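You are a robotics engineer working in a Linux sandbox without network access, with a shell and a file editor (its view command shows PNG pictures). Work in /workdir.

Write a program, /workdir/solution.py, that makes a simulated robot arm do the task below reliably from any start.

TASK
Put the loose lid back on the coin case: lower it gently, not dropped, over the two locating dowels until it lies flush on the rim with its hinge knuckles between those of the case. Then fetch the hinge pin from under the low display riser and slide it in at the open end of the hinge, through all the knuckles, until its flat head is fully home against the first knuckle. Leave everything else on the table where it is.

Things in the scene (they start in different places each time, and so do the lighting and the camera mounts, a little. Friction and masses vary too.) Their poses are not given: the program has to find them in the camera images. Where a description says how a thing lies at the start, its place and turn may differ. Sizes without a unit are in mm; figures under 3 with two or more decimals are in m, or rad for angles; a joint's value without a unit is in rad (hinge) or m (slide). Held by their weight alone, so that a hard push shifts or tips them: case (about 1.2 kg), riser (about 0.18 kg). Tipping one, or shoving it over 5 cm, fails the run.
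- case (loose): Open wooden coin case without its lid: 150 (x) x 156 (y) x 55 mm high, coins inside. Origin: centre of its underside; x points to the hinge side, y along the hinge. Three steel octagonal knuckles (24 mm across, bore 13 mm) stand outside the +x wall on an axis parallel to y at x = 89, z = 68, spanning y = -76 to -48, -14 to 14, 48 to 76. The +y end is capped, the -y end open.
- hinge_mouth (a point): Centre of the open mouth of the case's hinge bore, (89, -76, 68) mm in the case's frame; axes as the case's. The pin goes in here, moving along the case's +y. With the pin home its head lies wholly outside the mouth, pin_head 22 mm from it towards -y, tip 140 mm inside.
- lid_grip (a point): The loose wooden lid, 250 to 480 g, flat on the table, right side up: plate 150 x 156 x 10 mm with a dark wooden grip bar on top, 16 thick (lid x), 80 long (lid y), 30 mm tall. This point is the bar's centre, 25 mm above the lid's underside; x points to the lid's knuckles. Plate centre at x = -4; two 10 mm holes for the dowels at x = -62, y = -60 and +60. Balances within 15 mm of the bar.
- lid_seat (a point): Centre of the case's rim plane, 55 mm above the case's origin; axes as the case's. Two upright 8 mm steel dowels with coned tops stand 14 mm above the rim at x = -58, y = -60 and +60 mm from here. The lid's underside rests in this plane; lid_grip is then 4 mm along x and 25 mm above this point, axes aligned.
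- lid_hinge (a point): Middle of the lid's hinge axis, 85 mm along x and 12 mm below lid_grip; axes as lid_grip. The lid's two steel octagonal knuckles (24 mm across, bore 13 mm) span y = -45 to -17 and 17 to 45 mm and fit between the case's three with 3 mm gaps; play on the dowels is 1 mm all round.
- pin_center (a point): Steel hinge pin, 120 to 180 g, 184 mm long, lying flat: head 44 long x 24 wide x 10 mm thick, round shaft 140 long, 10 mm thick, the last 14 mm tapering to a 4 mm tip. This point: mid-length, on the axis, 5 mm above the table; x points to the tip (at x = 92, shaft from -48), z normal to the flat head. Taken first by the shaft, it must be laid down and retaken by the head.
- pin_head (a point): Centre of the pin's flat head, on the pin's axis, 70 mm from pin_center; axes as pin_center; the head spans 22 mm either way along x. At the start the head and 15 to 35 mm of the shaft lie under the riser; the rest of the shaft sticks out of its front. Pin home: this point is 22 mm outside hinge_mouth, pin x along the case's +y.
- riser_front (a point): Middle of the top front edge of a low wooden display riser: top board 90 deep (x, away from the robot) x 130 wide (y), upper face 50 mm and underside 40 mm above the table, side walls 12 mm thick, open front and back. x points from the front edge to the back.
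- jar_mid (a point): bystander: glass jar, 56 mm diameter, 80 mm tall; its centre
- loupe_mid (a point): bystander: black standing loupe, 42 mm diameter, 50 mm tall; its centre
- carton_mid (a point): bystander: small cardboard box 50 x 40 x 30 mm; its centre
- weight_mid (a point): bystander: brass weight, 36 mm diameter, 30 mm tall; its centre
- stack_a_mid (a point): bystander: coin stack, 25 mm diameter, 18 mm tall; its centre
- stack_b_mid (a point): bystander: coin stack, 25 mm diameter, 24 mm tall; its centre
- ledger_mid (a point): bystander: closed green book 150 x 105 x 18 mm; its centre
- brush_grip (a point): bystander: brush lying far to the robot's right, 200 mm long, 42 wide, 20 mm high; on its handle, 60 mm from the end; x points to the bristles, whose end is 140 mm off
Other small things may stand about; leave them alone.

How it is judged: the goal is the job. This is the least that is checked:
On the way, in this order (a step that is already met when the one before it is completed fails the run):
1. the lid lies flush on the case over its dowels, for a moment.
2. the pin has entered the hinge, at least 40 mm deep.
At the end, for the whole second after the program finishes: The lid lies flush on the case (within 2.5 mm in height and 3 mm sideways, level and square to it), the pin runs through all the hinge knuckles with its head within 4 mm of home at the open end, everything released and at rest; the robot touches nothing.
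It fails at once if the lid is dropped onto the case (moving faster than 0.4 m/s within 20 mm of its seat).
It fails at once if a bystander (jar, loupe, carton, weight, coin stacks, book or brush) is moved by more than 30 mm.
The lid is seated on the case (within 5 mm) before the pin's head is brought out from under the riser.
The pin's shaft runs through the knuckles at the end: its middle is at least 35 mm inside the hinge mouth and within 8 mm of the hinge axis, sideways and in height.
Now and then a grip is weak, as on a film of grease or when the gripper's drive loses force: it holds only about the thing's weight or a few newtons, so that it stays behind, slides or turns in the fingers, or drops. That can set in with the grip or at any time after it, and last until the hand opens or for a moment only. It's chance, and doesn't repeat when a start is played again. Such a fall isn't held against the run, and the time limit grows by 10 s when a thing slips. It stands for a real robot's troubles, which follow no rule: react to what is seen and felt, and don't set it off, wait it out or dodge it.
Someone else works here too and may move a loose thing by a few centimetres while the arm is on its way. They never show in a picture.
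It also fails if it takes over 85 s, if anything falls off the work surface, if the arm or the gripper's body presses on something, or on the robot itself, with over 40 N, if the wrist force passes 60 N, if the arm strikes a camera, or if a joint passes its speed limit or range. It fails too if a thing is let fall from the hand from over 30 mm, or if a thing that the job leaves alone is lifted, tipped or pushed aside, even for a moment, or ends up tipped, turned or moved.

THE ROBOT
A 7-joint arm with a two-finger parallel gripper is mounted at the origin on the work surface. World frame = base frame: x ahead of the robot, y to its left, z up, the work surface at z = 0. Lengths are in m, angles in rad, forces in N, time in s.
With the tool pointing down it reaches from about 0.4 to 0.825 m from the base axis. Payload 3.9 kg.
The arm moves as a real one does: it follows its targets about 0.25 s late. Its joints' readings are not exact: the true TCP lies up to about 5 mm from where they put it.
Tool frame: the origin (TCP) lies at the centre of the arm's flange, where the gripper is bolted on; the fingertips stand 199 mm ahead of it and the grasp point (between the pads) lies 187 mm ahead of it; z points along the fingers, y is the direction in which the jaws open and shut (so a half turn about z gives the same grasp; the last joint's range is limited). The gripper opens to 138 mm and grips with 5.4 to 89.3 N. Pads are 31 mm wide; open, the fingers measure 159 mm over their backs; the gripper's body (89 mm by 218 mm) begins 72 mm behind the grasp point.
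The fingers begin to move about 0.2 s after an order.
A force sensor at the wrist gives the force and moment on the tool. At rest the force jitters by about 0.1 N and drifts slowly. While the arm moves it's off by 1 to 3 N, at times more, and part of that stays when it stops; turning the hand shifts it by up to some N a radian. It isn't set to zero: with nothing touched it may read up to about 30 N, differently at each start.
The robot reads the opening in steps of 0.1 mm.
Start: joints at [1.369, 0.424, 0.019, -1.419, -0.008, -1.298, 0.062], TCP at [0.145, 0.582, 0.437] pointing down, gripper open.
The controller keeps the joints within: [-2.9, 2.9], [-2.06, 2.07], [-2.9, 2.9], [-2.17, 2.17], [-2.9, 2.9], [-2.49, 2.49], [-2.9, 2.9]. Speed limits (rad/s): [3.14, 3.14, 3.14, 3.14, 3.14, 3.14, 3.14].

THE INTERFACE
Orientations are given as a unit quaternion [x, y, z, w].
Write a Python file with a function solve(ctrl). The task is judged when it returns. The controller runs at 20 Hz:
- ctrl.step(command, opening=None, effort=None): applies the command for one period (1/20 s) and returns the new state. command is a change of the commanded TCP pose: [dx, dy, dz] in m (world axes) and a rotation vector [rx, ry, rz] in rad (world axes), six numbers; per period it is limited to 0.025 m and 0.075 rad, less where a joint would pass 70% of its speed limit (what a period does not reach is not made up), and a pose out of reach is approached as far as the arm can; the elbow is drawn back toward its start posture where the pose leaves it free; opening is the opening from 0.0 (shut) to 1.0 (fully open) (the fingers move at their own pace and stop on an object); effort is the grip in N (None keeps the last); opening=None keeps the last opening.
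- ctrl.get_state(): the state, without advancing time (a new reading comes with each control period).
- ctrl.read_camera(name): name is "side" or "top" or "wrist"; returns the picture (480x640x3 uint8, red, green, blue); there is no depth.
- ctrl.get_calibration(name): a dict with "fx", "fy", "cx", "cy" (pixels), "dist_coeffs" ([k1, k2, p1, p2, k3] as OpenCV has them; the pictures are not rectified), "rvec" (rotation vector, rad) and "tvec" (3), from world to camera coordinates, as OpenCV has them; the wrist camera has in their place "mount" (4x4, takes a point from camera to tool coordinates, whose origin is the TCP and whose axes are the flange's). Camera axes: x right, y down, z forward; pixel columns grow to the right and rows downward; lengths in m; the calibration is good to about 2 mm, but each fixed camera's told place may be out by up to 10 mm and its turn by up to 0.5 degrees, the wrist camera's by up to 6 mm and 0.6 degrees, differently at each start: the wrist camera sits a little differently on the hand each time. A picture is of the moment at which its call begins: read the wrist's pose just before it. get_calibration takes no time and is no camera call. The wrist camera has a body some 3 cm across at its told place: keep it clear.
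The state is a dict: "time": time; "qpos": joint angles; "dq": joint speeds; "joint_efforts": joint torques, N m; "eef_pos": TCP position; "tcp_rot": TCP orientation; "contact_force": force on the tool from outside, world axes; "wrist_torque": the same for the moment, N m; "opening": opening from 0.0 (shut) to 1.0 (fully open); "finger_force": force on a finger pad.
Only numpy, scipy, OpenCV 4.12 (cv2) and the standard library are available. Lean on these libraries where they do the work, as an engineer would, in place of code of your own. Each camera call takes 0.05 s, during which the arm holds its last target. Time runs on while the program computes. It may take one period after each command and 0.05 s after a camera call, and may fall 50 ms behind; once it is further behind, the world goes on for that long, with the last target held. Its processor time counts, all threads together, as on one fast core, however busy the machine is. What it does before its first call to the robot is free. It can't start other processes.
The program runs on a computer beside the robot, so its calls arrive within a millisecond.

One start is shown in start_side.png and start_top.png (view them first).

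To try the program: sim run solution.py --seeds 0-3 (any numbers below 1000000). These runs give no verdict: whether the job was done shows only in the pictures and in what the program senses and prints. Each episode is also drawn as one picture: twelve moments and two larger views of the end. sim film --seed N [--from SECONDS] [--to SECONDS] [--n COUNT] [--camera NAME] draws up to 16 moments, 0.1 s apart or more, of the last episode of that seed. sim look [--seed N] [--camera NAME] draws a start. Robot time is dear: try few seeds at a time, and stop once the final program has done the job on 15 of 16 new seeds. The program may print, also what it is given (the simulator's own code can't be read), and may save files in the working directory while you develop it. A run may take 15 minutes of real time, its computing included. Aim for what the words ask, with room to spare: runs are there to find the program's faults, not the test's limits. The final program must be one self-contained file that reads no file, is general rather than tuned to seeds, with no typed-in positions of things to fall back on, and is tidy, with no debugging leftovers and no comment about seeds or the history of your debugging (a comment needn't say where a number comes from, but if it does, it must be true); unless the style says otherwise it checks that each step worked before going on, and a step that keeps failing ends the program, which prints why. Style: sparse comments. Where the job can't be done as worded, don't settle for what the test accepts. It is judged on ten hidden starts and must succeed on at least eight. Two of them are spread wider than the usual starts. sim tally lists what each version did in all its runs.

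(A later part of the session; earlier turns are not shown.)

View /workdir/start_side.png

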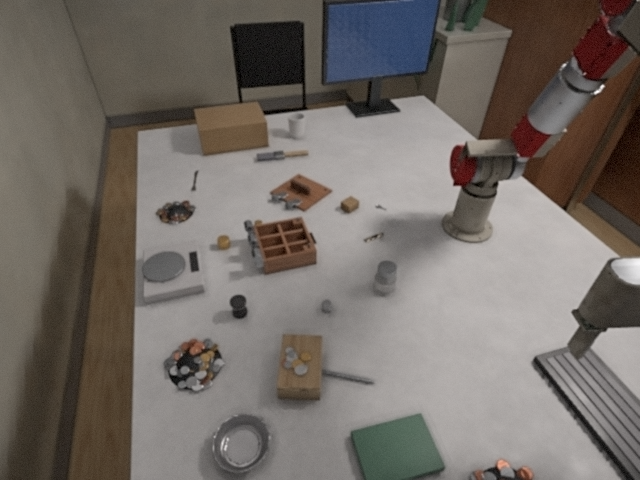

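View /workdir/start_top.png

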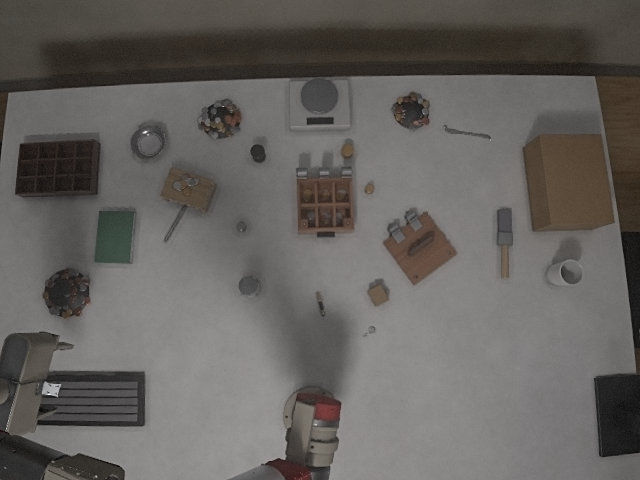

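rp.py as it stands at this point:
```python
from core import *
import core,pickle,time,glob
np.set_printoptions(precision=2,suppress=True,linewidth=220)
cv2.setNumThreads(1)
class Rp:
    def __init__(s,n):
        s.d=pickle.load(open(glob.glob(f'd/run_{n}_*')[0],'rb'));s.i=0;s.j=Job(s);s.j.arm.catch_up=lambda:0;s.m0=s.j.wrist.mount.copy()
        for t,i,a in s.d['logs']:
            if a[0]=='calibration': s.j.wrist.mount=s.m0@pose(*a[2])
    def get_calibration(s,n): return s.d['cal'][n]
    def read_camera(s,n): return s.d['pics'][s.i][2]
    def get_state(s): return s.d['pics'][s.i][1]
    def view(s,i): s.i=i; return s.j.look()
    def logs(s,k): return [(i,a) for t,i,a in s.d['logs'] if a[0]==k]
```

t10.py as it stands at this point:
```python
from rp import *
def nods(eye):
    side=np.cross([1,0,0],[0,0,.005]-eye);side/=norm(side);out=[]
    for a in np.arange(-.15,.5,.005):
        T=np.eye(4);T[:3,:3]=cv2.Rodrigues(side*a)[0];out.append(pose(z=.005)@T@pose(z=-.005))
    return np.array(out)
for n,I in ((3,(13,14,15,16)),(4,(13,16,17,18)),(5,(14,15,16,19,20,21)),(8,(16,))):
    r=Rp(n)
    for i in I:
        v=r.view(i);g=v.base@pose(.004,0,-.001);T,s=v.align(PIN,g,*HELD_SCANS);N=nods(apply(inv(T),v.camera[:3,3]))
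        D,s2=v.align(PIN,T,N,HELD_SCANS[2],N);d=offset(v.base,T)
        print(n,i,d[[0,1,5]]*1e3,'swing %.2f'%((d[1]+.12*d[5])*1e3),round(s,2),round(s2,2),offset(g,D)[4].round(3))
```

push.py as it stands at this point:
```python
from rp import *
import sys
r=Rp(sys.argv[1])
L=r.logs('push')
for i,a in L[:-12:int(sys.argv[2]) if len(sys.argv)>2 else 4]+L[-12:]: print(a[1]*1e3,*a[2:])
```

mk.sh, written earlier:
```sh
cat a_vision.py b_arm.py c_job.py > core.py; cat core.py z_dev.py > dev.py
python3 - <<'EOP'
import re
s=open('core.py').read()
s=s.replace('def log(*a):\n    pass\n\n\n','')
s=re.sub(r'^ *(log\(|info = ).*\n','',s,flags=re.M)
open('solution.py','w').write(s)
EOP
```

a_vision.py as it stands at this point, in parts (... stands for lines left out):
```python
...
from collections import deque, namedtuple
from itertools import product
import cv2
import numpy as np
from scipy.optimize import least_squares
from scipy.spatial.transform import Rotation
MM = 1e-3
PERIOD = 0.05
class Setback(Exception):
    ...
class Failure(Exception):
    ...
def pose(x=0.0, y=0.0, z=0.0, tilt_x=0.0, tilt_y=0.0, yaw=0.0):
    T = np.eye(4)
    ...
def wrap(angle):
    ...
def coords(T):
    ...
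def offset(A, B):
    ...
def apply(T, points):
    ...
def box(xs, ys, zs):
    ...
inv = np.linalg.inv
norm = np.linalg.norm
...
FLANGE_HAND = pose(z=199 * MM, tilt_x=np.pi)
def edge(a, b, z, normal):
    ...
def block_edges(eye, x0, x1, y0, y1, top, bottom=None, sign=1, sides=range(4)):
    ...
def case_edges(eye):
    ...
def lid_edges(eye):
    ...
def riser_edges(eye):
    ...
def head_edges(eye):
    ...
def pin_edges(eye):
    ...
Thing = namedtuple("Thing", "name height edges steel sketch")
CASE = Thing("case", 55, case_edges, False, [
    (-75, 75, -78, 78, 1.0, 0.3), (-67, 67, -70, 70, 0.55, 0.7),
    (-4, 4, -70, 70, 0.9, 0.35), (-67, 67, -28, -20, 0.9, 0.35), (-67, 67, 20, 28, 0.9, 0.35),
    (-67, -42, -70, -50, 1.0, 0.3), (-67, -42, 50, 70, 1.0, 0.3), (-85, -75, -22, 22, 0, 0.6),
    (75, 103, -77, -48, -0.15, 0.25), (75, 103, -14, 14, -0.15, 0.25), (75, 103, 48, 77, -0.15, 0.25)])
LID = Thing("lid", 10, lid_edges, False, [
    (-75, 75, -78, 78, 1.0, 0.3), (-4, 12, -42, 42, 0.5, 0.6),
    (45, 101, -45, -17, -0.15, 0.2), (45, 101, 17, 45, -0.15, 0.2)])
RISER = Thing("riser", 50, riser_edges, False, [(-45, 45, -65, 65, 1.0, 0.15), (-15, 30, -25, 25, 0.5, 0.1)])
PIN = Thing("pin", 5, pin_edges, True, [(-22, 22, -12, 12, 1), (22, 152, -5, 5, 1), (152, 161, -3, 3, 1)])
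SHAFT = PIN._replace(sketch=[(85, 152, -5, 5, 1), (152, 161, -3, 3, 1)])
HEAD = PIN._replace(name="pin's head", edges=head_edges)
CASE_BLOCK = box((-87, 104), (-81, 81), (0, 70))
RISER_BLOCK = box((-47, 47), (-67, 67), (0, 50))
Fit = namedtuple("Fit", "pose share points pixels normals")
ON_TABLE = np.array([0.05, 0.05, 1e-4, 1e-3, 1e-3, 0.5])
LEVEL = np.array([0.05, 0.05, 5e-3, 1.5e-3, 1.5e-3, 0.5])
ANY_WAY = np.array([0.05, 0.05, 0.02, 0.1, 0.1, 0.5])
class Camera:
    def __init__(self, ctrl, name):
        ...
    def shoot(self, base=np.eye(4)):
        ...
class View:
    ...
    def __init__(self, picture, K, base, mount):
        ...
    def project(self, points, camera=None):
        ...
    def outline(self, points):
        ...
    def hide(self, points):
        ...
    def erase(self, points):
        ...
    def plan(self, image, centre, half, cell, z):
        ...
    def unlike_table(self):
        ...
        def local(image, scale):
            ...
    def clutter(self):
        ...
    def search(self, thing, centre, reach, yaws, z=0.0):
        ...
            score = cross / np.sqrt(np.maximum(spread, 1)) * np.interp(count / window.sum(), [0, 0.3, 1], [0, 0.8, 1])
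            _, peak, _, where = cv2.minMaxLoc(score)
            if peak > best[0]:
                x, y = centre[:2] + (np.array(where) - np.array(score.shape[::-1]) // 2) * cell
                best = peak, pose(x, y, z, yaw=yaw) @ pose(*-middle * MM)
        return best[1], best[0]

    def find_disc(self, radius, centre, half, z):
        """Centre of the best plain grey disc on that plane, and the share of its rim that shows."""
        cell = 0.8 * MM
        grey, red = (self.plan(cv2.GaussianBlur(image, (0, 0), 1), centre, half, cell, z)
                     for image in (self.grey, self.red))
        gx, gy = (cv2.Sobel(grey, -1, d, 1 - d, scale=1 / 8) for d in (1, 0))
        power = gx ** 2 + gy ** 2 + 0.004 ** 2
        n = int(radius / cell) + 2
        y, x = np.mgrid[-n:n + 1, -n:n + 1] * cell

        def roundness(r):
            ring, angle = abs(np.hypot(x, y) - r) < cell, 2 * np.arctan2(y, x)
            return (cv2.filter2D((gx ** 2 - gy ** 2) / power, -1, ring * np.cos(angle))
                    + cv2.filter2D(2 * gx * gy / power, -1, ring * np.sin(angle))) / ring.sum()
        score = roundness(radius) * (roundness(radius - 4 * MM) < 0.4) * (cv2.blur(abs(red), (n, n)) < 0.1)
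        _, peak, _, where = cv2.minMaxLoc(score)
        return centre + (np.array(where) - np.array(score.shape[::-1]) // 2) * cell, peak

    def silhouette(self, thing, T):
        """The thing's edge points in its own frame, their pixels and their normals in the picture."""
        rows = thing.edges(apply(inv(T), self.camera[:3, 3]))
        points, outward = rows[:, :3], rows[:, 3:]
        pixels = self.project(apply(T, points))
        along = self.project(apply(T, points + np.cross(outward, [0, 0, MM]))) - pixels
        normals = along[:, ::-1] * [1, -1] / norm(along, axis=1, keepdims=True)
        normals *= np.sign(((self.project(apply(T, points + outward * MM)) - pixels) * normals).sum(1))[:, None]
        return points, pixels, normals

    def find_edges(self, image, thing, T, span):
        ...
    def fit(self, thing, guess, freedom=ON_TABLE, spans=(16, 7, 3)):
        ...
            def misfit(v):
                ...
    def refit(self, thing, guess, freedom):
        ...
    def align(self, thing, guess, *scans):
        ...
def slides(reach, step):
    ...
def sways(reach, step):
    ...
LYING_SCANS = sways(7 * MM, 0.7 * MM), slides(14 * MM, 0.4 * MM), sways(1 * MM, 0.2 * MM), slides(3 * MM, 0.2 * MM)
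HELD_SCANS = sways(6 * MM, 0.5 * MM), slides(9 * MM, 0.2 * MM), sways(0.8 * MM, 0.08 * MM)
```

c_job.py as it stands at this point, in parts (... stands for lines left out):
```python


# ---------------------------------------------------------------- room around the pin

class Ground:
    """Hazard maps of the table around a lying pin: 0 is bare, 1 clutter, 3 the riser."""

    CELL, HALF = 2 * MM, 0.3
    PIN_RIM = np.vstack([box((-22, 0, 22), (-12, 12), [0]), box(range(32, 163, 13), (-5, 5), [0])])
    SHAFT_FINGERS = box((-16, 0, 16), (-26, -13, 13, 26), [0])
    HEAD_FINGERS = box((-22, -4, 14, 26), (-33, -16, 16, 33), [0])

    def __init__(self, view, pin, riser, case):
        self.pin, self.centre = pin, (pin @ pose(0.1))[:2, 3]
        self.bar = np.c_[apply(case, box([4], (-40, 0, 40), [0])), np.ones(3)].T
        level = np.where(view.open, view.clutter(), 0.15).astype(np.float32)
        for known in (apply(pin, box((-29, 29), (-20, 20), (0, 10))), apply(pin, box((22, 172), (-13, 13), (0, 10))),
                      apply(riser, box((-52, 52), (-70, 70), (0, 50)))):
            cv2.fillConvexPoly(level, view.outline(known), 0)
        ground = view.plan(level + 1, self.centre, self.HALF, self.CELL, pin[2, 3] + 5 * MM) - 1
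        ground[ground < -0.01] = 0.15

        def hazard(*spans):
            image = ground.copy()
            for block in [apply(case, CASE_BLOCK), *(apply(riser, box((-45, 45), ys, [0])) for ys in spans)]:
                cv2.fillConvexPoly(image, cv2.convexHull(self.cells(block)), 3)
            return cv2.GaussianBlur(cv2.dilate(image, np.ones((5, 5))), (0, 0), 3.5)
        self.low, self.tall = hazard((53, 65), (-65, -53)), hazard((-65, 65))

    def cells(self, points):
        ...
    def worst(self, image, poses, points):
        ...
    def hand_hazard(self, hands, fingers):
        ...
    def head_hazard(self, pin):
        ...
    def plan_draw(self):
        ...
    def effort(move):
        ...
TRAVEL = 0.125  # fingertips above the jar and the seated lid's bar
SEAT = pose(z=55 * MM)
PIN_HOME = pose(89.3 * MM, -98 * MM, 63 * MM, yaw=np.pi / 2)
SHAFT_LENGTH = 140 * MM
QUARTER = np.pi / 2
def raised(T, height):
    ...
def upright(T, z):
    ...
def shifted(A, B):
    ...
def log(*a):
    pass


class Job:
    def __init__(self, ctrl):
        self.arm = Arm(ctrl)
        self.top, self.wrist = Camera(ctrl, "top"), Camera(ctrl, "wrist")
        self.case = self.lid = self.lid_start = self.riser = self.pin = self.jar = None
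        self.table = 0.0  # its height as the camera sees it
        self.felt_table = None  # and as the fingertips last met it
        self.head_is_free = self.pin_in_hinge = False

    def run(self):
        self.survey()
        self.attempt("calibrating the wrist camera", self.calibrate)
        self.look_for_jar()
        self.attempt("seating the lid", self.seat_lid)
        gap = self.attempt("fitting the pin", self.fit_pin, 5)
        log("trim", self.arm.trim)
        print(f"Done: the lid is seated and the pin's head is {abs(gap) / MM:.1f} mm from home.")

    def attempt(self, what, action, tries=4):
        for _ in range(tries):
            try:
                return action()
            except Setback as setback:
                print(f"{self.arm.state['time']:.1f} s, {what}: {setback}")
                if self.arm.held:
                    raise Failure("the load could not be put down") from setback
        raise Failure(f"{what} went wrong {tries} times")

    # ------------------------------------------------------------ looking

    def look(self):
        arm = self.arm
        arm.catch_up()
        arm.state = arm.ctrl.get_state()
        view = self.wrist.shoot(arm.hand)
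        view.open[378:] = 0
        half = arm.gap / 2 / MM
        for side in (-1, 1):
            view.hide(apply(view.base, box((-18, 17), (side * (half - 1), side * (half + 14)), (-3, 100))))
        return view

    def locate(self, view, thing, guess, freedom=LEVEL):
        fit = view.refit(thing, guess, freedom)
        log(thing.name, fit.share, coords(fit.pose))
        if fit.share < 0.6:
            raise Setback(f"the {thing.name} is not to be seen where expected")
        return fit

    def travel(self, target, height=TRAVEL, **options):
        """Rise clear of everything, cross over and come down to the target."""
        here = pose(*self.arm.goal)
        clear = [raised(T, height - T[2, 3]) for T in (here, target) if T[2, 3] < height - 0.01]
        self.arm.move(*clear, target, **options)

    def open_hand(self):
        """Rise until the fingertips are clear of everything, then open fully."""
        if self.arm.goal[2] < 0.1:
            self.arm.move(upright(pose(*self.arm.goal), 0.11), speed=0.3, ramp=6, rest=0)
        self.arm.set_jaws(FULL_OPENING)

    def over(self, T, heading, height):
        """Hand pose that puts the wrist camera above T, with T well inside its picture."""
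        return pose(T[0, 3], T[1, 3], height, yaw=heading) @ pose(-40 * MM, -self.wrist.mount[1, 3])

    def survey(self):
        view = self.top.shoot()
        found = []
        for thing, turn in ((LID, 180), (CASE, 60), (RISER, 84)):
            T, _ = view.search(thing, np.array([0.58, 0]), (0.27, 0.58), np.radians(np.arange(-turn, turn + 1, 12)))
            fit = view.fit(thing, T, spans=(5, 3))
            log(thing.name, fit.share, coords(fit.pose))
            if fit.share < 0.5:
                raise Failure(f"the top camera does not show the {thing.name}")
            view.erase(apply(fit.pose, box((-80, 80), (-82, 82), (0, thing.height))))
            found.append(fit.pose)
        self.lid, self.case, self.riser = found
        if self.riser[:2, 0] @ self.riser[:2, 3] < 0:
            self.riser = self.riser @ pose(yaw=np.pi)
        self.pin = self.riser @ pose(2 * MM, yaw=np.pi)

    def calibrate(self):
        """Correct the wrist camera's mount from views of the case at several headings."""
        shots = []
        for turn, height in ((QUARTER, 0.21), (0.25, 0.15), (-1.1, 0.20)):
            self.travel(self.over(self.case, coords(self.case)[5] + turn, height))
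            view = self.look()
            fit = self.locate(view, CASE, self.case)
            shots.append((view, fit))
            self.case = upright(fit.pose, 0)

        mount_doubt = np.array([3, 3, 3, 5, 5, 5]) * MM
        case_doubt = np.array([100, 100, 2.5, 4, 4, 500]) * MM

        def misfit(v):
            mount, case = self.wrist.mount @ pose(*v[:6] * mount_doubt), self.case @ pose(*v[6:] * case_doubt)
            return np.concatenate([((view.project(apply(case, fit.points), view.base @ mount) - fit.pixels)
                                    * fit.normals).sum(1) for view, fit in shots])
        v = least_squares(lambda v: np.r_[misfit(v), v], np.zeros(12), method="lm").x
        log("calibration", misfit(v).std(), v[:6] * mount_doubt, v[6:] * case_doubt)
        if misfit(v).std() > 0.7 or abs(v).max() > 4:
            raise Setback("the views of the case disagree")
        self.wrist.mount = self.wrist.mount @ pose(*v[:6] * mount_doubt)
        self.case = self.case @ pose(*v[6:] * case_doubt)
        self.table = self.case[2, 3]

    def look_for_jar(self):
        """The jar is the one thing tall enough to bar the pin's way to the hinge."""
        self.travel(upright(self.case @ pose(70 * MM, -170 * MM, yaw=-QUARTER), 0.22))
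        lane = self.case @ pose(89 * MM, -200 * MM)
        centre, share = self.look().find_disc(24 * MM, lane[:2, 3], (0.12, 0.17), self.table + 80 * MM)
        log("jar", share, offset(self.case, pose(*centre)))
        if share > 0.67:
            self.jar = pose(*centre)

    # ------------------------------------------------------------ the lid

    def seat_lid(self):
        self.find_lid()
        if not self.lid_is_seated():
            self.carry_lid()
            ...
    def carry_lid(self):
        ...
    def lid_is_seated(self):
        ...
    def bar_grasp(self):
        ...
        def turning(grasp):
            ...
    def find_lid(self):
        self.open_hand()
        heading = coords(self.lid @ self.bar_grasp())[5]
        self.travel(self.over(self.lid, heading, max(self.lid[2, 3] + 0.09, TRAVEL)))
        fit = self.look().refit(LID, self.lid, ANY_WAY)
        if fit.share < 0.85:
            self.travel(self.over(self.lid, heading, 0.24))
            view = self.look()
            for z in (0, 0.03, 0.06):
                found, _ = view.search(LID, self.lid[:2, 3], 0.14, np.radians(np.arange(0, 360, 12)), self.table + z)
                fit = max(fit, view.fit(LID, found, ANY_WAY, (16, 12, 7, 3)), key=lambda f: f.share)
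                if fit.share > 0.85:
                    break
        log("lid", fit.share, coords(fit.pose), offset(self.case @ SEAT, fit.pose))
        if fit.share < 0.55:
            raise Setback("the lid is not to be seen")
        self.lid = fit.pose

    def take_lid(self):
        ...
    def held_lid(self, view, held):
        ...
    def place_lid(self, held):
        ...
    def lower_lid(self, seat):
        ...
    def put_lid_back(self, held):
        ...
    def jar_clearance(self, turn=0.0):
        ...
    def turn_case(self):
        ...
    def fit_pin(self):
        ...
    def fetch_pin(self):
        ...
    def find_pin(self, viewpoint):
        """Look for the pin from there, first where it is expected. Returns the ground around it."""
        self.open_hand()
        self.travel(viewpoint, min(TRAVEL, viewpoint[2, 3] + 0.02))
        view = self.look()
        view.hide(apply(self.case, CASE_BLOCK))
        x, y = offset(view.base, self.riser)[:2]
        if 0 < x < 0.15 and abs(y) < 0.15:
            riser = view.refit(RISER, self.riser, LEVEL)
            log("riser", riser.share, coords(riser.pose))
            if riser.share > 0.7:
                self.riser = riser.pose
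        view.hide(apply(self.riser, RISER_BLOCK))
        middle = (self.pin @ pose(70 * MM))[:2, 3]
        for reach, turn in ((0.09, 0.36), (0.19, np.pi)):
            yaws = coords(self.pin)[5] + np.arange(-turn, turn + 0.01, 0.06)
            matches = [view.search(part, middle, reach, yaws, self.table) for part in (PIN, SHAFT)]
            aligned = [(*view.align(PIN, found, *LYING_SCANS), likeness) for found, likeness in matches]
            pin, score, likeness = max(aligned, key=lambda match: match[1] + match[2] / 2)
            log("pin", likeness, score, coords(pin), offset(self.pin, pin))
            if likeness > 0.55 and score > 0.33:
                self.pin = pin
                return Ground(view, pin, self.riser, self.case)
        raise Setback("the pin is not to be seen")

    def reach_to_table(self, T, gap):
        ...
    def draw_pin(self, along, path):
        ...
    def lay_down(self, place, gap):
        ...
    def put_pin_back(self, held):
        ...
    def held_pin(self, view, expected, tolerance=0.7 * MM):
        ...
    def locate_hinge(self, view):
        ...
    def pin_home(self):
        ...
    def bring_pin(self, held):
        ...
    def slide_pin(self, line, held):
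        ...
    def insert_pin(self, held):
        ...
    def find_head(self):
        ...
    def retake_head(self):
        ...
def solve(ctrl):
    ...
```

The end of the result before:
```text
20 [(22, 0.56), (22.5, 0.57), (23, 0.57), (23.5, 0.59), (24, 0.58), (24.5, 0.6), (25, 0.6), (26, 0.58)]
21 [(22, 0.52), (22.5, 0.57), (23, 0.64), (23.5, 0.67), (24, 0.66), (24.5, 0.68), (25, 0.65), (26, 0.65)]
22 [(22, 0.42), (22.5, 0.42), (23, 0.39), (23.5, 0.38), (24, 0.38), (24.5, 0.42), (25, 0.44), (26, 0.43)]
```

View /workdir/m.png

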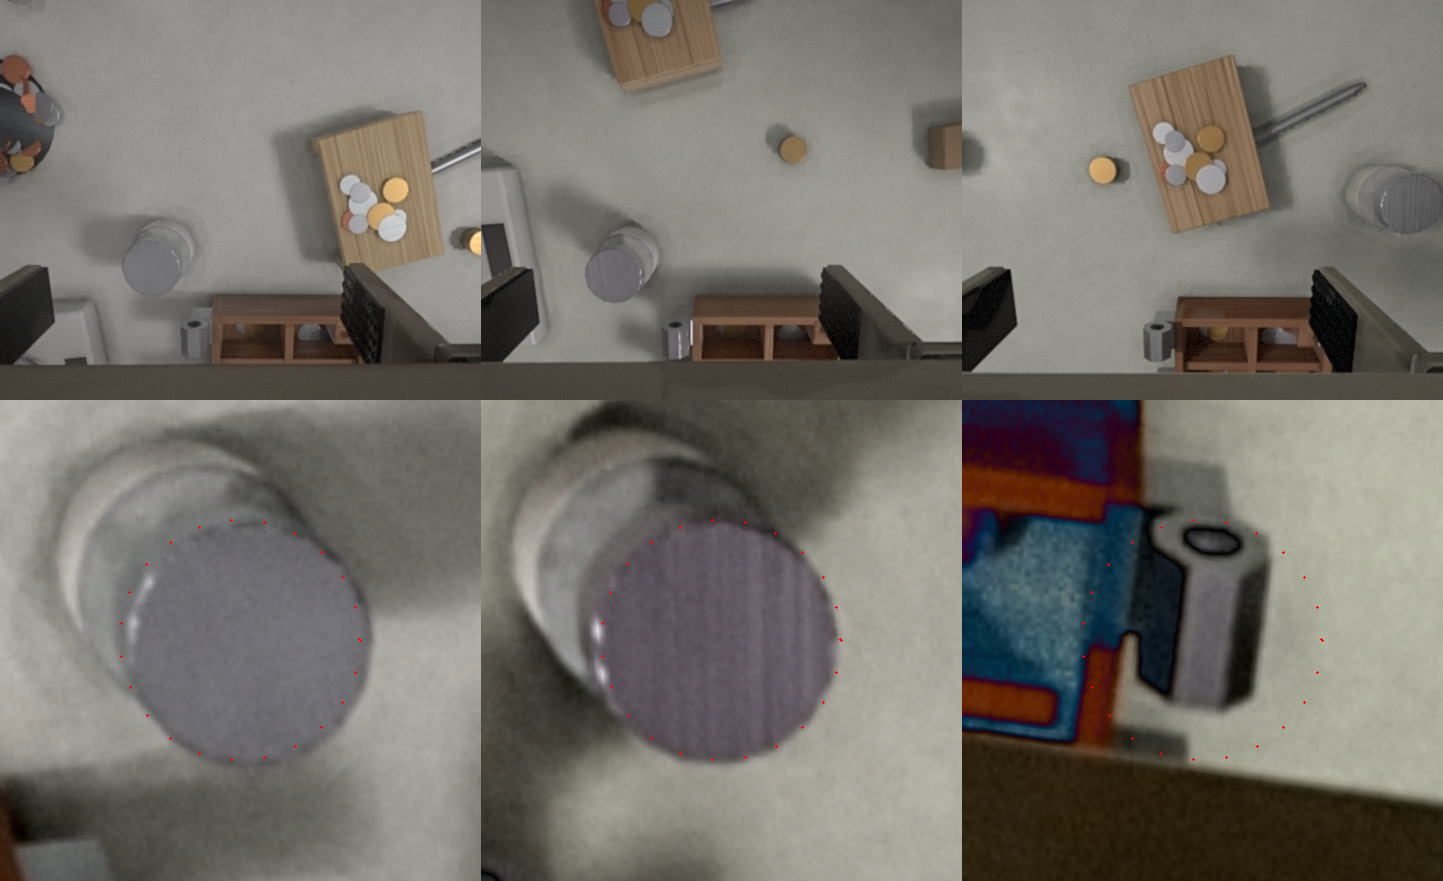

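```bash
cd /workdir && cat > t10.py <<'EOF'
from rp import *
out=[]
def disc(v,radius,centre,half,z):
    cell=0.8*MM
    grey,red=(v.plan(cv2.GaussianBlur(i,(0,0),1),centre,half,cell,z) for i in (v.grey,v.red))
    n=int(radius/cell)+2
    y,x=np.mgrid[-n:n+1,-n:n+1]*cell; rr=np.hypot(x,y)
    gx,gy=(cv2.Sobel(grey,-1,d,1-d,scale=1/8) for d in (1,0)); power=gx**2+gy**2+.002**2
    ring,angle=abs(rr-radius)<cell,2*np.arctan2(y,x)
    rnd=(cv2.filter2D((gx**2-gy**2)/power,-1,ring*np.cos(angle))+cv2.filter2D(2*gx*gy/power,-1,ring*np.sin(angle)))/ring.sum()
    inside=(rr<radius-2*MM)*1.0; inside/=inside.sum()
    steel=((red<-0.02*grey)&(grey>0.4)).astype(np.float32)*v.plan(v.open,centre,half,cell,z)
    fill=cv2.filter2D(steel,-1,inside)
    _,peak,_,w=cv2.minMaxLoc(rnd*fill)
    return centre+(np.array(w)-np.array(rnd.shape[::-1])//2)*cell,peak,fill[w[::-1]],cv2.filter2D(red/np.maximum(grey,.1),-1,inside)[w[::-1]],cv2.filter2D(grey,-1,inside)[w[::-1]]
for n in range(6,23):
    r=Rp(n)
    cs=[(i,a) for i,a in r.logs('case')]
    for i,(name,st,im) in enumerate(r.d['pics']):
        if name!='wrist' or st['eef_pos'][2]-.199<.14 or st['opening']<.9: continue
        v=r.view(i); c=(v.base@pose(.04,-.02))[:2,3]
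        case=pose(*cs[-1][1][2]); v.hide(apply(case,CASE_BLOCK))
        z=.08+case[2,3]
        P,s,f,b,g=disc(v,.024,c,.2,z)
        img=cv2.remap(im,*r.j.wrist.maps,1)[...,::-1].copy(); a=np.linspace(0,6.28,30)
        for p in v.project(np.c_[P[0]+.024*np.cos(a),P[1]+.024*np.sin(a),0*a+z]).astype(int): cv2.circle(img,p,3,(0,0,255),-1)
        cv2.putText(img,'%d:%d %.2f f%.2f'%(n,i,s,f),(5,45),0,1.5,(0,255,255),4);cv2.putText(img,'b%.2f g%.2f'%(b,g),(5,95),0,1.5,(0,255,255),4); out.append((s,cv2.resize(img[:400],None,fx=.37,fy=.37,interpolation=cv2.INTER_AREA)))
print(len(out))
out=[o for s,o in sorted(out,key=lambda a:-a[0])][:48]
cv2.imwrite('m.png',np.vstack([np.hstack(out[i:i+8]) for i in range(0,len(out),8)]))
EOF
python3 t10.py
```

View /workdir/m.png

```text
119
```

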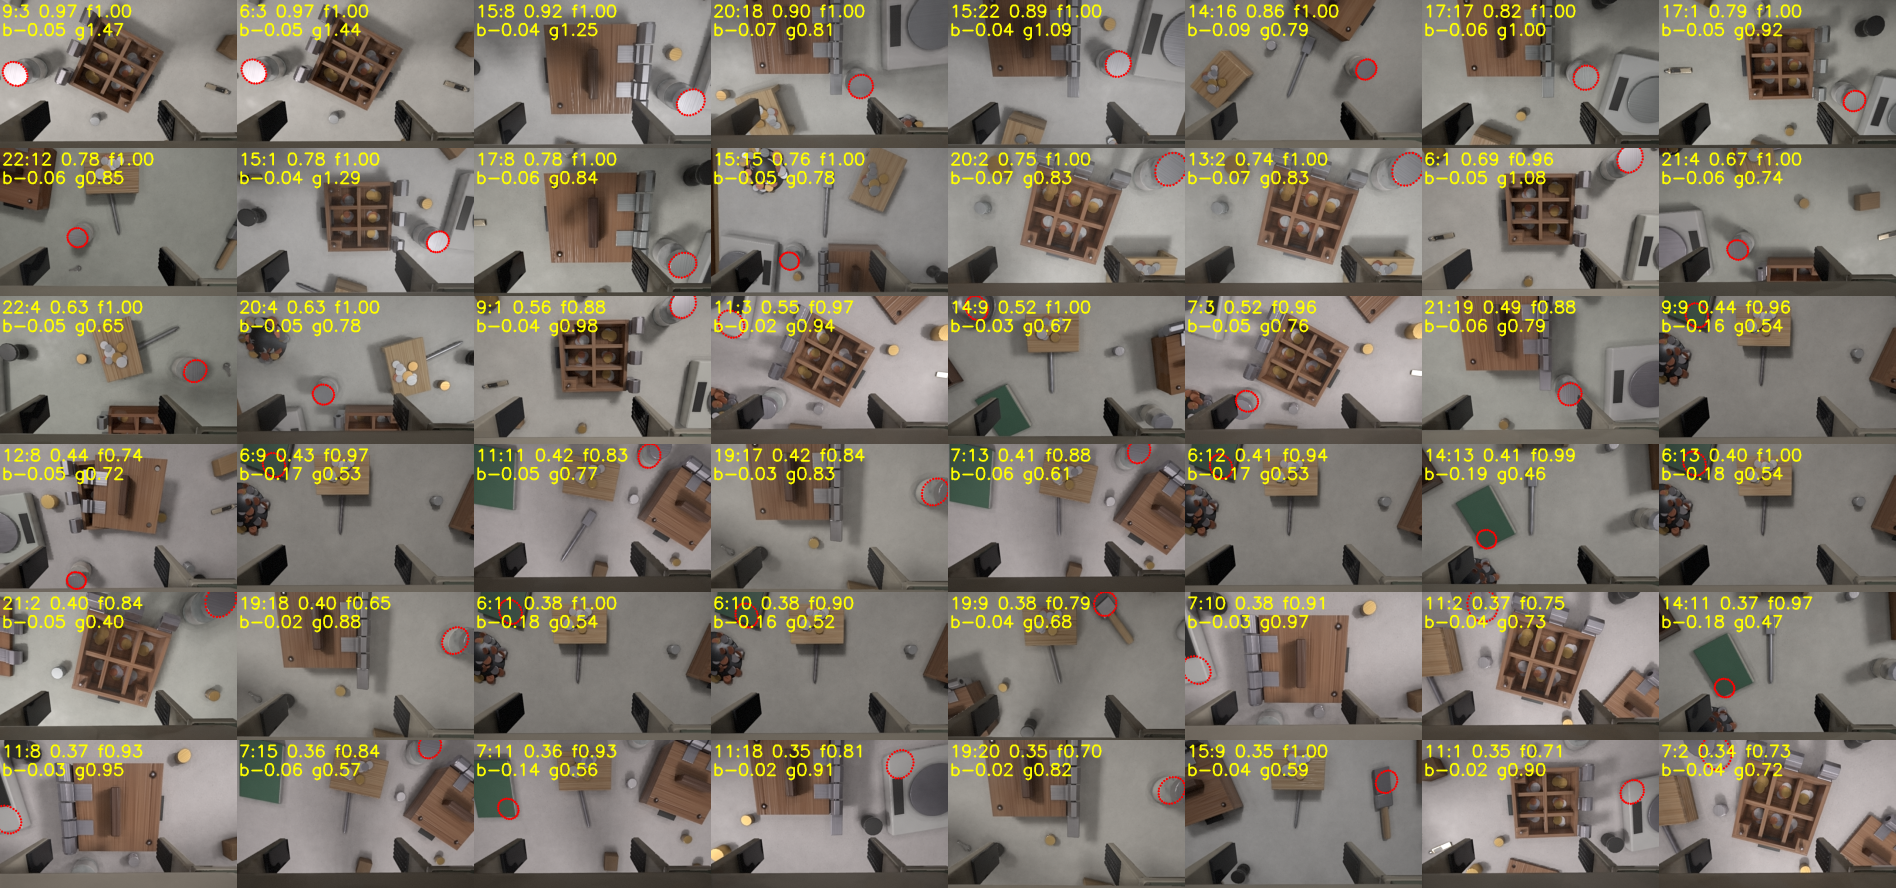

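```bash
cd /workdir && python3 - <<'EOF'
s=open('a_vision.py').read()
i=s.index('    def find_disc');j=s.index('    def silhouette')
s=s[:i]+'''    def find_disc(self, radius, centre, half, z):
        """Centre of the best bluish steel disc on that plane, and a score for it between 0 and 1."""
        cell = 0.8 * MM
        grid = centre, half, cell, z
        grey, red = (self.plan(cv2.GaussianBlur(image, (0, 0), 1), *grid) for image in (self.grey, self.red))
        steel = ((red < -0.02 * grey) & (grey > 0.4)) * self.plan(self.open, *grid).astype(np.float32)
        gx, gy = (cv2.Sobel(grey, -1, d, 1 - d, scale=1 / 8) for d in (1, 0))
        power = gx ** 2 + gy ** 2 + 0.002 ** 2
        n = int(radius / cell) + 2
        y, x = np.mgrid[-n:n + 1, -n:n + 1] * cell
        rim, face, angle = abs(np.hypot(x, y) - radius) < cell, np.hypot(x, y) < radius - 2 * MM, 2 * np.arctan2(y, x)
        radial = (cv2.filter2D((gx ** 2 - gy ** 2) / power, -1, rim * np.cos(angle))
                  + cv2.filter2D(2 * gx * gy / power, -1, rim * np.sin(angle))) / rim.sum()
        _, peak, _, where = cv2.minMaxLoc(radial * cv2.filter2D(steel, -1, face / face.sum()))
        return centre + (np.array(where) - np.array(grey.shape[::-1]) // 2) * cell, peak

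'''+s[j:]
open('a_vision.py','w').write(s)
s=open('c_job.py').read()
i=s.index('        lane = self.case');j=s.index('            self.jar = pose(*centre)')
s=s[:i]+'''        view = self.look()
        view.hide(apply(self.case, CASE_BLOCK))
        lane = self.case @ pose(89 * MM, -200 * MM)
        centre, score = view.find_disc(24 * MM, lane[:2, 3], (0.12, 0.17), self.table + 80 * MM)
        log("jar", score, offset(self.case, pose(*centre)))
        if score > 0.56:
'''+s[j:]
open('c_job.py','w').write(s)
EOF
sh mk.sh; sim run dev.py --seeds 58,64 2>&1 ; sim tally | tail -2; python3 push.py 22 8 | head -22
```

```text
seed 58: ran (69.63 s, 1.07 s of it while the program computed)
  peaks (forces smoothed over 0.04 s; joint_speed as a share of its limit): {'wrist_N': 13.0, 'joint_speed': 0.53}; upsets: ['lid was moved 17 mm at 10.4 s']
  printed:
    0.0 #0 lid 1 [471.6 405.7 -0.0 0.0 0.0 1413.1]
    0.0 #0 case 1 [622.3 -46.2 0.0 -0.0 -0.0 -107.5]
    0.0 #0 riser 1 [525.2 -223.0 0.0 -0.0 -0.0 171.3]
    3.4 #1 case 1 [620.4 -37.0 0.7 0.1 -0.0 -104.5]
    5.3 #2 case 1 [623.9 -37.1 0.9 0.0 0.2 -104.8]
    7.2 #3 case 1 [624.4 -40.2 0.7 0.1 0.1 -104.0]
    7.2 #3 calibration 0.1989 [1.4 2.8 1.0 3.1 0.9 2.2] [-2.5 0.8 0.4 0.4 0.2 -2.4]
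    8.7 #4 jar 0.5755 [117.7 -137.4 -0.3 -0.4 -0.2 106.5]
    11.3 #5 lid 1 [460.1 402.9 -0.1 3.1 1.1 1413.3] [-208.0 422.3 -55.7 2.6 1.2 1519.8]
    12.5 #6 lid 0.9915 [460.3 402.9 -0.2 0.0 0.1 1414.5]
    15.1 #7 held lid 0.9762 [0.5 0.1 -0.1 -0.1 8.9 -0.0] [0.8 0.3 -18.3 0.2 -0.4 1572.3]
    17.4 #8 held lid 0.7143 [-0.1 -0.2 0.1 -1.0 1.6 -0.2] [0.9 0.2 -18.2 0.2 -0.5 1572.1]
    17.4 #8 case 1 [622.0 -39.2 0.4 0.4 0.1 -106.1]
    19.3 #8 settled [-0.6 -0.2 41.1 0.1 0.0 1.1]
    22.3 #8 contact -0.0006018 [0.1 -1.3 -0.6 1.7 -0.4 0.4]
    24.0 #9 lid 1 [620.5 -39.1 54.7 1.0 -0.7 -105.6] [-1.5 0.0 -0.7 0.7 -0.8 0.5]
    The jar is in the pin's way: turning the case by -17 degrees.
    25.1 #10 lid 0.9672 [620.6 -39.2 54.8 -0.1 -0.1 -105.9]
    30.5 #11 lid 1 [619.2 -38.0 54.9 0.9 1.3 -395.9] [-0.1 -0.0 -0.5 0.4 1.6 2.9]
    33.0 #12 riser 1 [523.6 -217.5 -0.8 -0.0 -0.0 167.6]
    33.0 #12 pin 0.7878 0.561 [523.4 -213.4 0.4 -0.0 0.0 -2795.2] [2.1 -9.8 0.4 -0.0 -0.0 175.1]
    33.0 #12 draw 0.095 0.9061 0.12 0.03 0.15 0.4 0.006239
    34.6 #13 riser 1 [523.4 -217.8 -1.2 -0.0 -0.1 166.3]
    34.6 #13 pin 0.8424 0.5964 [523.0 -213.9 0.4 -0.0 0.0 -2795.8] [0.5 0.3 0.0 -0.0 0.0 -0.6]
    37.8 #13 table 0.0004606 0.0003939 [-0.0 0.3 0.0 0.2 0.3 0.3]
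    45.7 #14 pin 0.8297 0.4703 [424.2 -282.5 0.4 -0.0 0.0 -2642.1] [-3.0 1.8 0.0 -0.0 0.0 3.1]
    49.0 #14 table 0.0004699 0.0003939 [0.0 -0.3 0.0 0.1 -0.0 0.0]
    51.0 #15 held pin 0.6194 [4.0 0.2 0.1 -1.8 1.9 -19.1] [-2.1] False
    55.1 #16 held pin 0.5886 [4.0 0.8 0.1 -1.8 1.9 -23.2] [0.1] False
    55.1 #16 lid 0.9935 [618.4 -38.3 54.9 -1.7 -5.1 -396.8]
    55.1 #16 lid moved [-0.7 -0.6 0.0 0.0 -6.9 -0.9]
    59.8 #17 held pin 0.6277 [4.2 0.5 0.1 -1.8 1.9 -19.5] [0.1] False
    62.1 #18 held pin 0.6495 [4.3 0.4 0.1 -1.8 1.9 -18.4] [0.1] False
    66.4 #19 lid 1 [618.4 -38.6 54.9 -1.5 -5.1 -395.6]
    66.4 #19 lid moved [0.1 -0.2 -0.0 0.1 0.1 1.2]
    66.4 #19 from home -0.0002667 -0.0006362
    68.2 #20 lid 1 [618.6 -38.0 54.8 -1.4 -5.1 -395.9]
    68.2 #20 lid moved [-0.1 0.6 -0.0 0.1 0.0 -0.3]
    68.2 #20 head 0.4902 [-0.5 -1.0 0.0 -0.0 0.0 0.0]
    68.2 #20 trim [0.0 0.0 0.0 0.0 0.0 0.0]
    Done: the lid is seated and the pin's head is 0.5 mm from home.
    d/run_24_904.pkl end 68.2083
seed 64: ran (64.64 s, 0.99 s of it while the program computed)
  peaks (forces smoothed over 0.04 s; joint_speed as a share of its limit): {'wrist_N': 14.92, 'joint_speed': 0.51}; upsets: ['lid was moved 25 mm at 9.6 s']
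  printed:
    0.0 #0 lid 1 [581.3 408.6 0.0 0.1 -0.1 -1548.3]
    0.0 #0 case 1 [591.1 98.2 0.0 -0.0 0.0 -69.0]
    0.0 #0 riser 1 [669.0 -266.3 0.0 0.0 0.0 184.0]
    3.1 #1 case 1 [579.6 95.4 -3.3 0.0 0.0 -62.4]
    5.0 #2 case 1 [581.4 98.7 -3.5 0.4 0.3 -61.6]
    6.9 #3 case 1 [584.7 98.6 -3.5 0.2 0.1 -60.9]
    6.9 #3 calibration 0.2168 [1.2 1.8 -2.0 6.9 4.4 3.4] [-1.9 -2.3 -1.4 1.0 -1.0 -3.2]
    8.4 #4 jar 0.6869 [138.0 -127.1 1.4 -1.0 1.0 64.1]
    10.6 #5 lid 1 [595.9 401.1 -1.8 3.0 0.9 -1534.5] [-6.3 305.0 -55.7 1.9 2.1 -1470.4]
    11.8 #6 lid 1 [596.0 401.0 -1.7 0.1 0.0 -1536.2]
    14.5 #7 held lid 0.863 [-2.8 -1.2 -0.3 -4.3 6.1 6.6] [2.1 0.1 -18.9 5.2 -2.8 -1567.7]
    16.6 #8 held lid 0.7123 [-0.1 0.2 0.6 -5.5 -3.5 0.8] [2.3 0.1 -18.5 5.0 -2.5 -1567.3]
    16.6 #8 case 1 [582.4 95.8 -1.4 1.0 -1.0 -65.3]
    18.7 #8 settled [0.1 -0.4 38.9 -0.5 -0.3 -0.6]
    21.5 #8 contact -0.0003112 [-0.2 1.1 -0.3 -1.9 -0.2 -1.4]
    23.2 #9 lid 1 [581.1 96.0 53.2 2.0 -2.4 -67.3] [-1.3 0.2 -0.4 1.1 -1.3 -2.0]
    The jar is in the pin's way: turning the case by -7 degrees.
    24.3 #10 lid 1 [581.1 95.7 53.2 -0.1 0.3 -67.6]
    28.8 #11 lid 1 [579.4 96.5 53.1 4.7 -3.3 -189.0] [-0.0 0.3 -0.5 5.3 -2.4 2.4]
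    30.6 #12 riser 1 [664.8 -268.3 -4.1 -0.0 -0.0 184.7]
    30.6 #12 pin 0.7801 0.5733 [660.5 -266.7 -1.4 -0.0 0.0 -2986.6] [10.4 -1.2 -1.4 0.0 0.0 -29.0]
    30.6 #12 draw 0.085 0.5942 0.09 0.015 2.22e-16 1 0.02009
    32.1 #13 riser 1 [664.5 -268.9 -4.1 0.1 0.0 183.1]
    32.1 #13 pin 0.7586 0.5248 [659.9 -267.3 -1.4 -0.0 0.0 -2992.8] [0.8 0.5 0.0 -0.0 0.0 -6.2]
    35.2 #13 table 0.0007236 -0.001402 [-0.0 0.2 0.0 -0.1 -0.2 0.0]
    42.6 #14 pin 0.794 0.3793 [571.2 -293.1 -1.4 -0.0 0.0 -2960.1] [2.4 -2.7 0.0 -0.0 0.0 26.5]
    45.8 #14 table 0.0007344 -0.001402 [0.1 -0.2 0.0 0.2 0.1 0.1]
    47.8 #15 held pin 0.5633 [5.1 -0.2 0.1 -0.7 3.2 -4.7] [-0.7] False
    52.3 #16 held pin 0.6933 [5.3 0.2 0.1 -0.7 3.2 -7.0] [0.1] False
    52.3 #16 lid 0.9935 [578.9 96.1 53.1 4.8 -3.3 -190.1]
    52.3 #16 lid moved [-0.4 -0.5 0.0 0.0 0.0 -1.1]
    54.8 #17 held pin 0.6332 [5.1 -0.0 0.1 -0.7 3.2 -4.8] [0.0] False
    57.0 #18 held pin 0.573 [5.2 -0.1 0.1 -0.7 3.2 -4.9] [-0.0] False
    61.4 #19 lid 1 [579.4 95.8 53.1 4.7 -3.5 -190.1]
    61.4 #19 lid moved [0.5 -0.2 0.0 -0.0 -0.2 -0.0]
    61.4 #19 from home 0.0012 0.0005809
    63.2 #20 lid 1 [579.0 96.4 53.2 4.7 -3.4 -188.7]
    63.2 #20 lid moved [-0.5 0.6 0.0 0.0 0.1 1.4]
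    63.2 #20 head 0.4677 [-1.0 0.0 0.0 -0.0 0.0 0.0]
    63.2 #20 trim [0.0 0.0 0.0 0.0 0.0 0.0]
    Done: the lid is seated and the pin's head is 1.0 mm from home.
    d/run_23_904.pkl end 63.2417
seed 58 drawn, picture: /workdir/pics/film_25_58.png
seed 64 drawn, picture: /workdir/pics/film_25_64.png
2 run
version 14, dev.py: 2 runs, on seeds 58,64; peak wrist force 15 N, highest fall 1 mm, largest shift of a thing to be left alone 0 mm
The program as it stands hasn't run.
[-165.75    0.19    0.12   -0.39    0.09   -1.02] [0. 0. 0.] [0. 0. 0.]
[-163.39   -0.67    0.28   -0.42    0.12    0.91] [0. 0. 0.] [0. 0. 0.]
[-154.53   -0.35   -2.12    2.92   -1.54    0.28] [0. 0. 0.] [0. 0. 0.]
[-145.63    0.03    0.07    0.22   -0.15    0.09] [ 0.09  0.29 -0.05] [ 0.01  0.   -0.01]
[-136.82    0.09    0.27   -0.05   -0.04    0.03] [ 0.06  0.42 -0.23] [ 0.01  0.   -0.01]
[-128.01    0.11    0.25   -0.01   -0.06    0.03] [0.26 0.4  0.16] [ 0.02  0.01 -0.02]
[-118.94    0.14    0.24    0.03    0.     -0.04] [0.04 0.22 0.31] [ 0.03 -0.   -0.  ]
[-107.94    0.18    0.25    0.02   -0.02   -0.34] [-0.08  0.13 -0.12] [ 0.02  0.01 -0.01]
[-92.08   0.07   0.27  -0.04  -0.07   0.09] [0.22 0.34 0.1 ] [ 0.03 -0.01 -0.01]
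[-76.13   0.08   0.26  -0.02  -0.04   0.04] [-0.1   0.39  0.22] [ 0.02  0.   -0.01]
[-60.14   0.09   0.26  -0.02  -0.06   0.01] [0.16 0.4  0.29] [ 0.01  0.   -0.  ]
[-44.13   0.1    0.25  -0.    -0.06   0.02] [0.2  0.01 0.28] [ 0.01  0.   -0.01]
[-28.14   0.09   0.25  -0.02  -0.05   0.01] [ 0.14 -0.19  0.08] [ 0.01 -0.   -0.  ]
[-12.14   0.09   0.25  -0.01  -0.09   0.05] [-0.15 -0.1   0.08] [ 0.01 -0.   -0.  ]
[-1.38 -0.46  0.27 -0.15  0.34  3.83] [-0.37  0.2  -0.11] [0.01 0.08 0.  ]
[-1.96  0.09  0.22  0.19 -0.04  0.35] [-0.42  0.66 -0.31] [ 0.02  0.09 -0.  ]
[-1.93  0.19  0.22  0.26 -0.06 -0.23] [-0.26  0.69 -0.2 ] [0.02 0.02 0.  ]
[-1.75  0.26  0.21  0.37 -0.09 -0.53] [-0.31  0.62 -0.26] [0.02 0.02 0.  ]
[-1.46  0.24  0.21  0.21 -0.11 -0.61] [-0.22  0.57 -0.22] [0.02 0.01 0.  ]
[-1.35  0.16  0.22 -0.03  0.24 -0.52] [-0.3   0.46 -0.17] [ 0.02  0.05 -0.  ]
[-1.37  0.2   0.25 -0.13  0.23 -1.19] [-0.2   0.35 -0.21] [0.02 0.05 0.  ]
[-1.37  0.24  0.26 -0.22  0.16 -1.97] [-0.22  0.28 -0.27] [ 0.01  0.07 -0.  ]
```

```bash
cd /workdir && cat > t11.py <<'EOF'
from rp import *
def disc(v,radius,centre,half,z,sig,k,eps,w,blue):
    cell=0.8*MM
    grey,red=(v.plan(cv2.GaussianBlur(i,(0,0),s),centre,half,cell,z) for i,s in ((v.grey,sig),(v.red,sig*1.3)))
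    n=int(radius/cell)+4
    y,x=np.mgrid[-n:n+1,-n:n+1]*cell; rr=np.hypot(x,y)
    im=cv2.merge([grey,k*red])
    gx,gy=(cv2.Sobel(im,-1,d,1-d,scale=1/8) for d in (1,0)); power=(gx**2+gy**2).sum(2)+eps**2
    ring,angle=abs(rr-radius)<w*cell,2*np.arctan2(y,x)
    rnd=(cv2.filter2D((gx**2-gy**2).sum(2)/power,-1,ring*np.cos(angle))+cv2.filter2D(2*(gx*gy).sum(2)/power,-1,ring*np.sin(angle)))/ring.sum()
    inside=(rr<radius-2*MM)*1.0; inside/=inside.sum()
    steel=((red<-blue*grey)&(red>-.13*grey)&(grey>0.4)).astype(np.float32)*v.plan(v.open,centre,half,cell,z)
    _,peak,_,w=cv2.minMaxLoc(rnd*cv2.filter2D(steel,-1,inside))
    return peak
V={}
for n in range(6,25):
    r=Rp(n); cs=r.logs('case')
    for i,(name,st,im) in enumerate(r.d['pics']):
        if name!='wrist' or st['eef_pos'][2]-.199<.14 or st['opening']<.9: continue
        v=r.view(i); case=pose(*cs[-1][1][2]); v.hide(apply(case,CASE_BLOCK)); V[n,i]=(v,.024,(v.base@pose(.04,-.02))[:2,3],.2,.08+case[2,3])
T=[(20,4),(24,4),(21,4),(23,4),(22,4),(22,12),(15,15),(14,16),(17,1),(17,17),(15,1),(20,2)]
Fa=[(11,3),(7,3),(14,9),(9,9),(6,9),(19,9),(11,18),(15,9),(11,1),(13,3),(19,3),(16,17),(17,3),(12,13),(13,12),(7,10),(11,8),(16,1),(18,1)]
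for p in [(1,0,.002,1,.02),(1,2,.002,1,.02),(1,4,.002,1,.02),(1.5,0,.002,1,.02),(1.5,3,.002,1,.02),(1.5,5,.002,1,.02),(2,4,.002,1,.02),(1.5,3,.002,1,.03),(1.5,3,.004,1,.03),(1.5,3,.002,.6,.03),(1.2,3,.002,.6,.025)]:
    print(p,np.array([disc(*V[k],*p) for k in T]),np.sort([disc(*V[k],*p) for k in Fa])[::-1][:5])
EOF
python3 t11.py
```

```text
(1, 0, 0.002, 1, 0.02) [0.63 0.57 0.67 0.68 0.63 0.78 0.76 0.86 0.79 0.82 0.78 0.75] [0.55 0.52 0.52 0.38 0.38]
(1, 2, 0.002, 1, 0.02) [0.81 0.8  0.77 0.78 0.78 0.84 0.8  0.89 0.83 0.89 0.79 0.79] [0.58 0.57 0.51 0.37 0.37]
(1, 4, 0.002, 1, 0.02) [0.89 0.87 0.83 0.84 0.86 0.88 0.83 0.94 0.85 0.92 0.81 0.81] [0.61 0.61 0.51 0.38 0.37]
(1.5, 0, 0.002, 1, 0.02) [0.6  0.59 0.66 0.67 0.64 0.82 0.77 0.86 0.76 0.84 0.82 0.73] [0.56 0.52 0.5  0.39 0.39]
(1.5, 3, 0.002, 1, 0.02) [0.86 0.84 0.8  0.8  0.85 0.88 0.83 0.93 0.85 0.93 0.82 0.81] [0.62 0.6  0.51 0.39 0.38]
(1.5, 5, 0.002, 1, 0.02) [0.91 0.89 0.84 0.85 0.9  0.92 0.86 0.96 0.87 0.95 0.82 0.83] [0.65 0.64 0.51 0.39 0.39]
(2, 4, 0.002, 1, 0.02) [0.88 0.87 0.82 0.82 0.89 0.9  0.83 0.95 0.88 0.95 0.82 0.83] [0.64 0.64 0.53 0.4  0.4 ]
(1.5, 3, 0.002, 1, 0.03) [0.86 0.84 0.8  0.8  0.85 0.87 0.83 0.93 0.84 0.93 0.82 0.81] [0.61 0.59 0.49 0.36 0.36]
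(1.5, 3, 0.004, 1, 0.03) [0.81 0.79 0.77 0.77 0.82 0.86 0.81 0.92 0.82 0.92 0.8  0.8 ] [0.59 0.56 0.46 0.36 0.34]
(1.5, 3, 0.002, 0.6, 0.03) [0.87 0.85 0.79 0.8  0.86 0.87 0.83 0.93 0.85 0.93 0.83 0.82] [0.62 0.6  0.51 0.38 0.36]
(1.2, 3, 0.002, 0.6, 0.025) [0.87 0.86 0.8  0.81 0.85 0.87 0.84 0.93 0.85 0.92 0.82 0.81] [0.61 0.6  0.53 0.38 0.37]
```

```bash
cd /workdir && python3 - <<'EOF'
s=open('a_vision.py').read()
i=s.index('    def find_disc');j=s.index('    def silhouette')
s=s[:i]+'''    def find_disc(self, radius, centre, half, z):
        """Centre of the best bluish steel disc on that plane, and a score for it between 0 and 1."""
        cell = 0.8 * MM
        grid = centre, half, cell, z
        image = self.plan(cv2.GaussianBlur(cv2.merge([self.grey, 4 * self.red]), (0, 0), 1.2), *grid)
        grey, blue = image[..., 0], -image[..., 1] / 4
        steel = (abs(blue - 0.075 * grey) < 0.055 * grey) & (grey > 0.4) & (self.plan(self.open, *grid) > 0)
        gx, gy = (cv2.Sobel(image, -1, d, 1 - d, scale=1 / 8) for d in (1, 0))
        power = (gx ** 2 + gy ** 2).sum(2) + 0.002 ** 2
        n = int(radius / cell) + 2
        y, x = np.mgrid[-n:n + 1, -n:n + 1] * cell
        rim, face, angle = abs(np.hypot(x, y) - radius) < cell, np.hypot(x, y) < radius - 2 * MM, 2 * np.arctan2(y, x)
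        radial = (cv2.filter2D((gx ** 2 - gy ** 2).sum(2) / power, -1, rim * np.cos(angle))
                  + cv2.filter2D(2 * (gx * gy).sum(2) / power, -1, rim * np.sin(angle))) / rim.sum()
        _, peak, _, where = cv2.minMaxLoc(radial * cv2.filter2D(np.float32(steel), -1, face / face.sum()))
        return centre + (np.array(where) - np.array(grey.shape[::-1]) // 2) * cell, peak

'''+s[j:]
open('a_vision.py','w').write(s)
s=open('c_job.py').read()
def sub(a,b):
    global s
    assert s.count(a)==1,(a,s.count(a)); s=s.replace(a,b)
i=s.index('        lane = self.case');j=s.index('    # ------------------------------------------------------------ the lid')
s=s[:i]+'''        self.spot_jar(view, (self.case @ pose(89 * MM, -200 * MM))[:2, 3], (0.12, 0.17))

    def spot_jar(self, view, centre, half):
        """Note the jar if its cap shows around there; the glass itself hardly does."""
        centre, score = view.find_disc(24 * MM, centre, half, self.table + 80 * MM)
        log("jar", score, centre, offset(self.case, pose(*centre)))
        if score > 0.7:
            self.jar = pose(*centre)

'''+s[j:]
sub('''                return Ground(view, pin, self.riser, self.case)''','''                self.spot_jar(view, (pin @ pose(0.13))[:2, 3], 0.16)
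                return Ground(view, pin, self.riser, self.case, self.jar)''')
sub('def __init__(self, view, pin, riser, case):','def __init__(self, view, pin, riser, case, jar):')
sub('''        ground[ground < -0.01] = 0.15
''','''        ground[ground < -0.01] = 0.15
        if jar is not None:
            cv2.circle(ground, self.cells(jar[:, 3]).tolist(), int(30 * MM / self.CELL), 3, -1)
''')
sub('0 is bare, 1 clutter, 3 the riser.','0 is bare, 1 clutter, 3 the riser, case or jar.')
open('c_job.py','w').write(s)
EOF
sh mk.sh; cat hz.py; python3 - <<'EOF'
exec(open('t11.py').read().split("for p in [")[0])
print(np.array([V[k][0].find_disc(*V[k][1:])[1] for k in T]),np.sort([V[k][0].find_disc(*V[k][1:])[1] for k in Fa])[::-1][:5])
print([(k,round(s,2)) for k in V if k not in T for s in [V[k][0].find_disc(*V[k][1:])[1]] if s>.6])
r=Rp(22)
for i in (4,12,13,14,15,16,17,18):
    v=r.view(i); t=time.time(); c,s=v.find_disc(.024,np.array([.38,-.15]),.16,.082); print(i,c*1e3,s,time.time()-t)
EOF
```

```text
from rp import *
import sys
out=[]
for n in sys.argv[1:]:
    r=Rp(n);ris=pose(*r.logs('riser')[1][1][2]);case=pose(*r.logs('case')[-1][1][2]);i,a=r.logs('pin')[0];pin=pose(*a[3])
    v=r.view(i);v.hide(apply(case,CASE_BLOCK));v.hide(apply(ris,RISER_BLOCK));g=Ground(v,pin,ris,case);core.log=print
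    t=time.time();al,path=g.plan_draw();print(time.time()-t)
    im=cv2.cvtColor(cv2.resize(np.clip(g.low*200,0,255).astype(np.uint8),None,fx=2,fy=2),cv2.COLOR_GRAY2BGR)
    for k,T in enumerate([pin,*path]):
        cv2.polylines(im,[cv2.convexHull(g.cells(apply(T,g.PIN_RIM))*2)],True,(0,255,0) if k==10 else (0,0,255),1)
    ph=cv2.resize(v.plan(cv2.remap(r.d['pics'][i][2],*r.j.wrist.maps,1)[...,::-1].copy(),g.centre,.3,.001,.005),im.shape[:2])
    out.append(np.vstack([im[70:-70,70:-70],ph[70:-70,70:-70]]))
while len(out)%4: out.append(out[0]*0)
cv2.imwrite('m.png',np.vstack([np.hstack(out[i:i+4]) for i in range(0,len(out),4)]))
[0.89 0.87 0.83 0.85 0.87 0.89 0.84 0.94 0.85 0.93 0.81 0.82] [0.62 0.61 0.5  0.38 0.37]
[((6, 1), 0.75), ((6, 3), 0.98), ((7, 3), 0.62), ((9, 1), 0.61), ((9, 3), 0.98), ((11, 3), 0.61), ((13, 2), 0.82), ((15, 8), 0.95), ((15, 22), 0.93), ((17, 8), 0.91), ((20, 18), 0.94), ((24, 2), 0.83), ((24, 20), 0.92)]
4 [ 348.  -156.4] 0.869249845805921 0.05347251892089844
12 [ 348. -154.] 0.8890478836862664 0.049285888671875
13 [ 499.2 -146. ] 0.12008789081616704 0.04926753044128418
14 [ 349.6 -158.8] 0.15981694384750691 0.046381473541259766
15 [ 378.4 -250. ] 0.11734177623012437 0.046808481216430664
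16 [ 347.2 -156.4] 0.824534125077097 0.0484766960144043
17 [540.  10.] 0.2439743072207708 0.04513740539550781
18 [ 520.8 -159.6] 0.11441497814910476 0.04873180389404297
```

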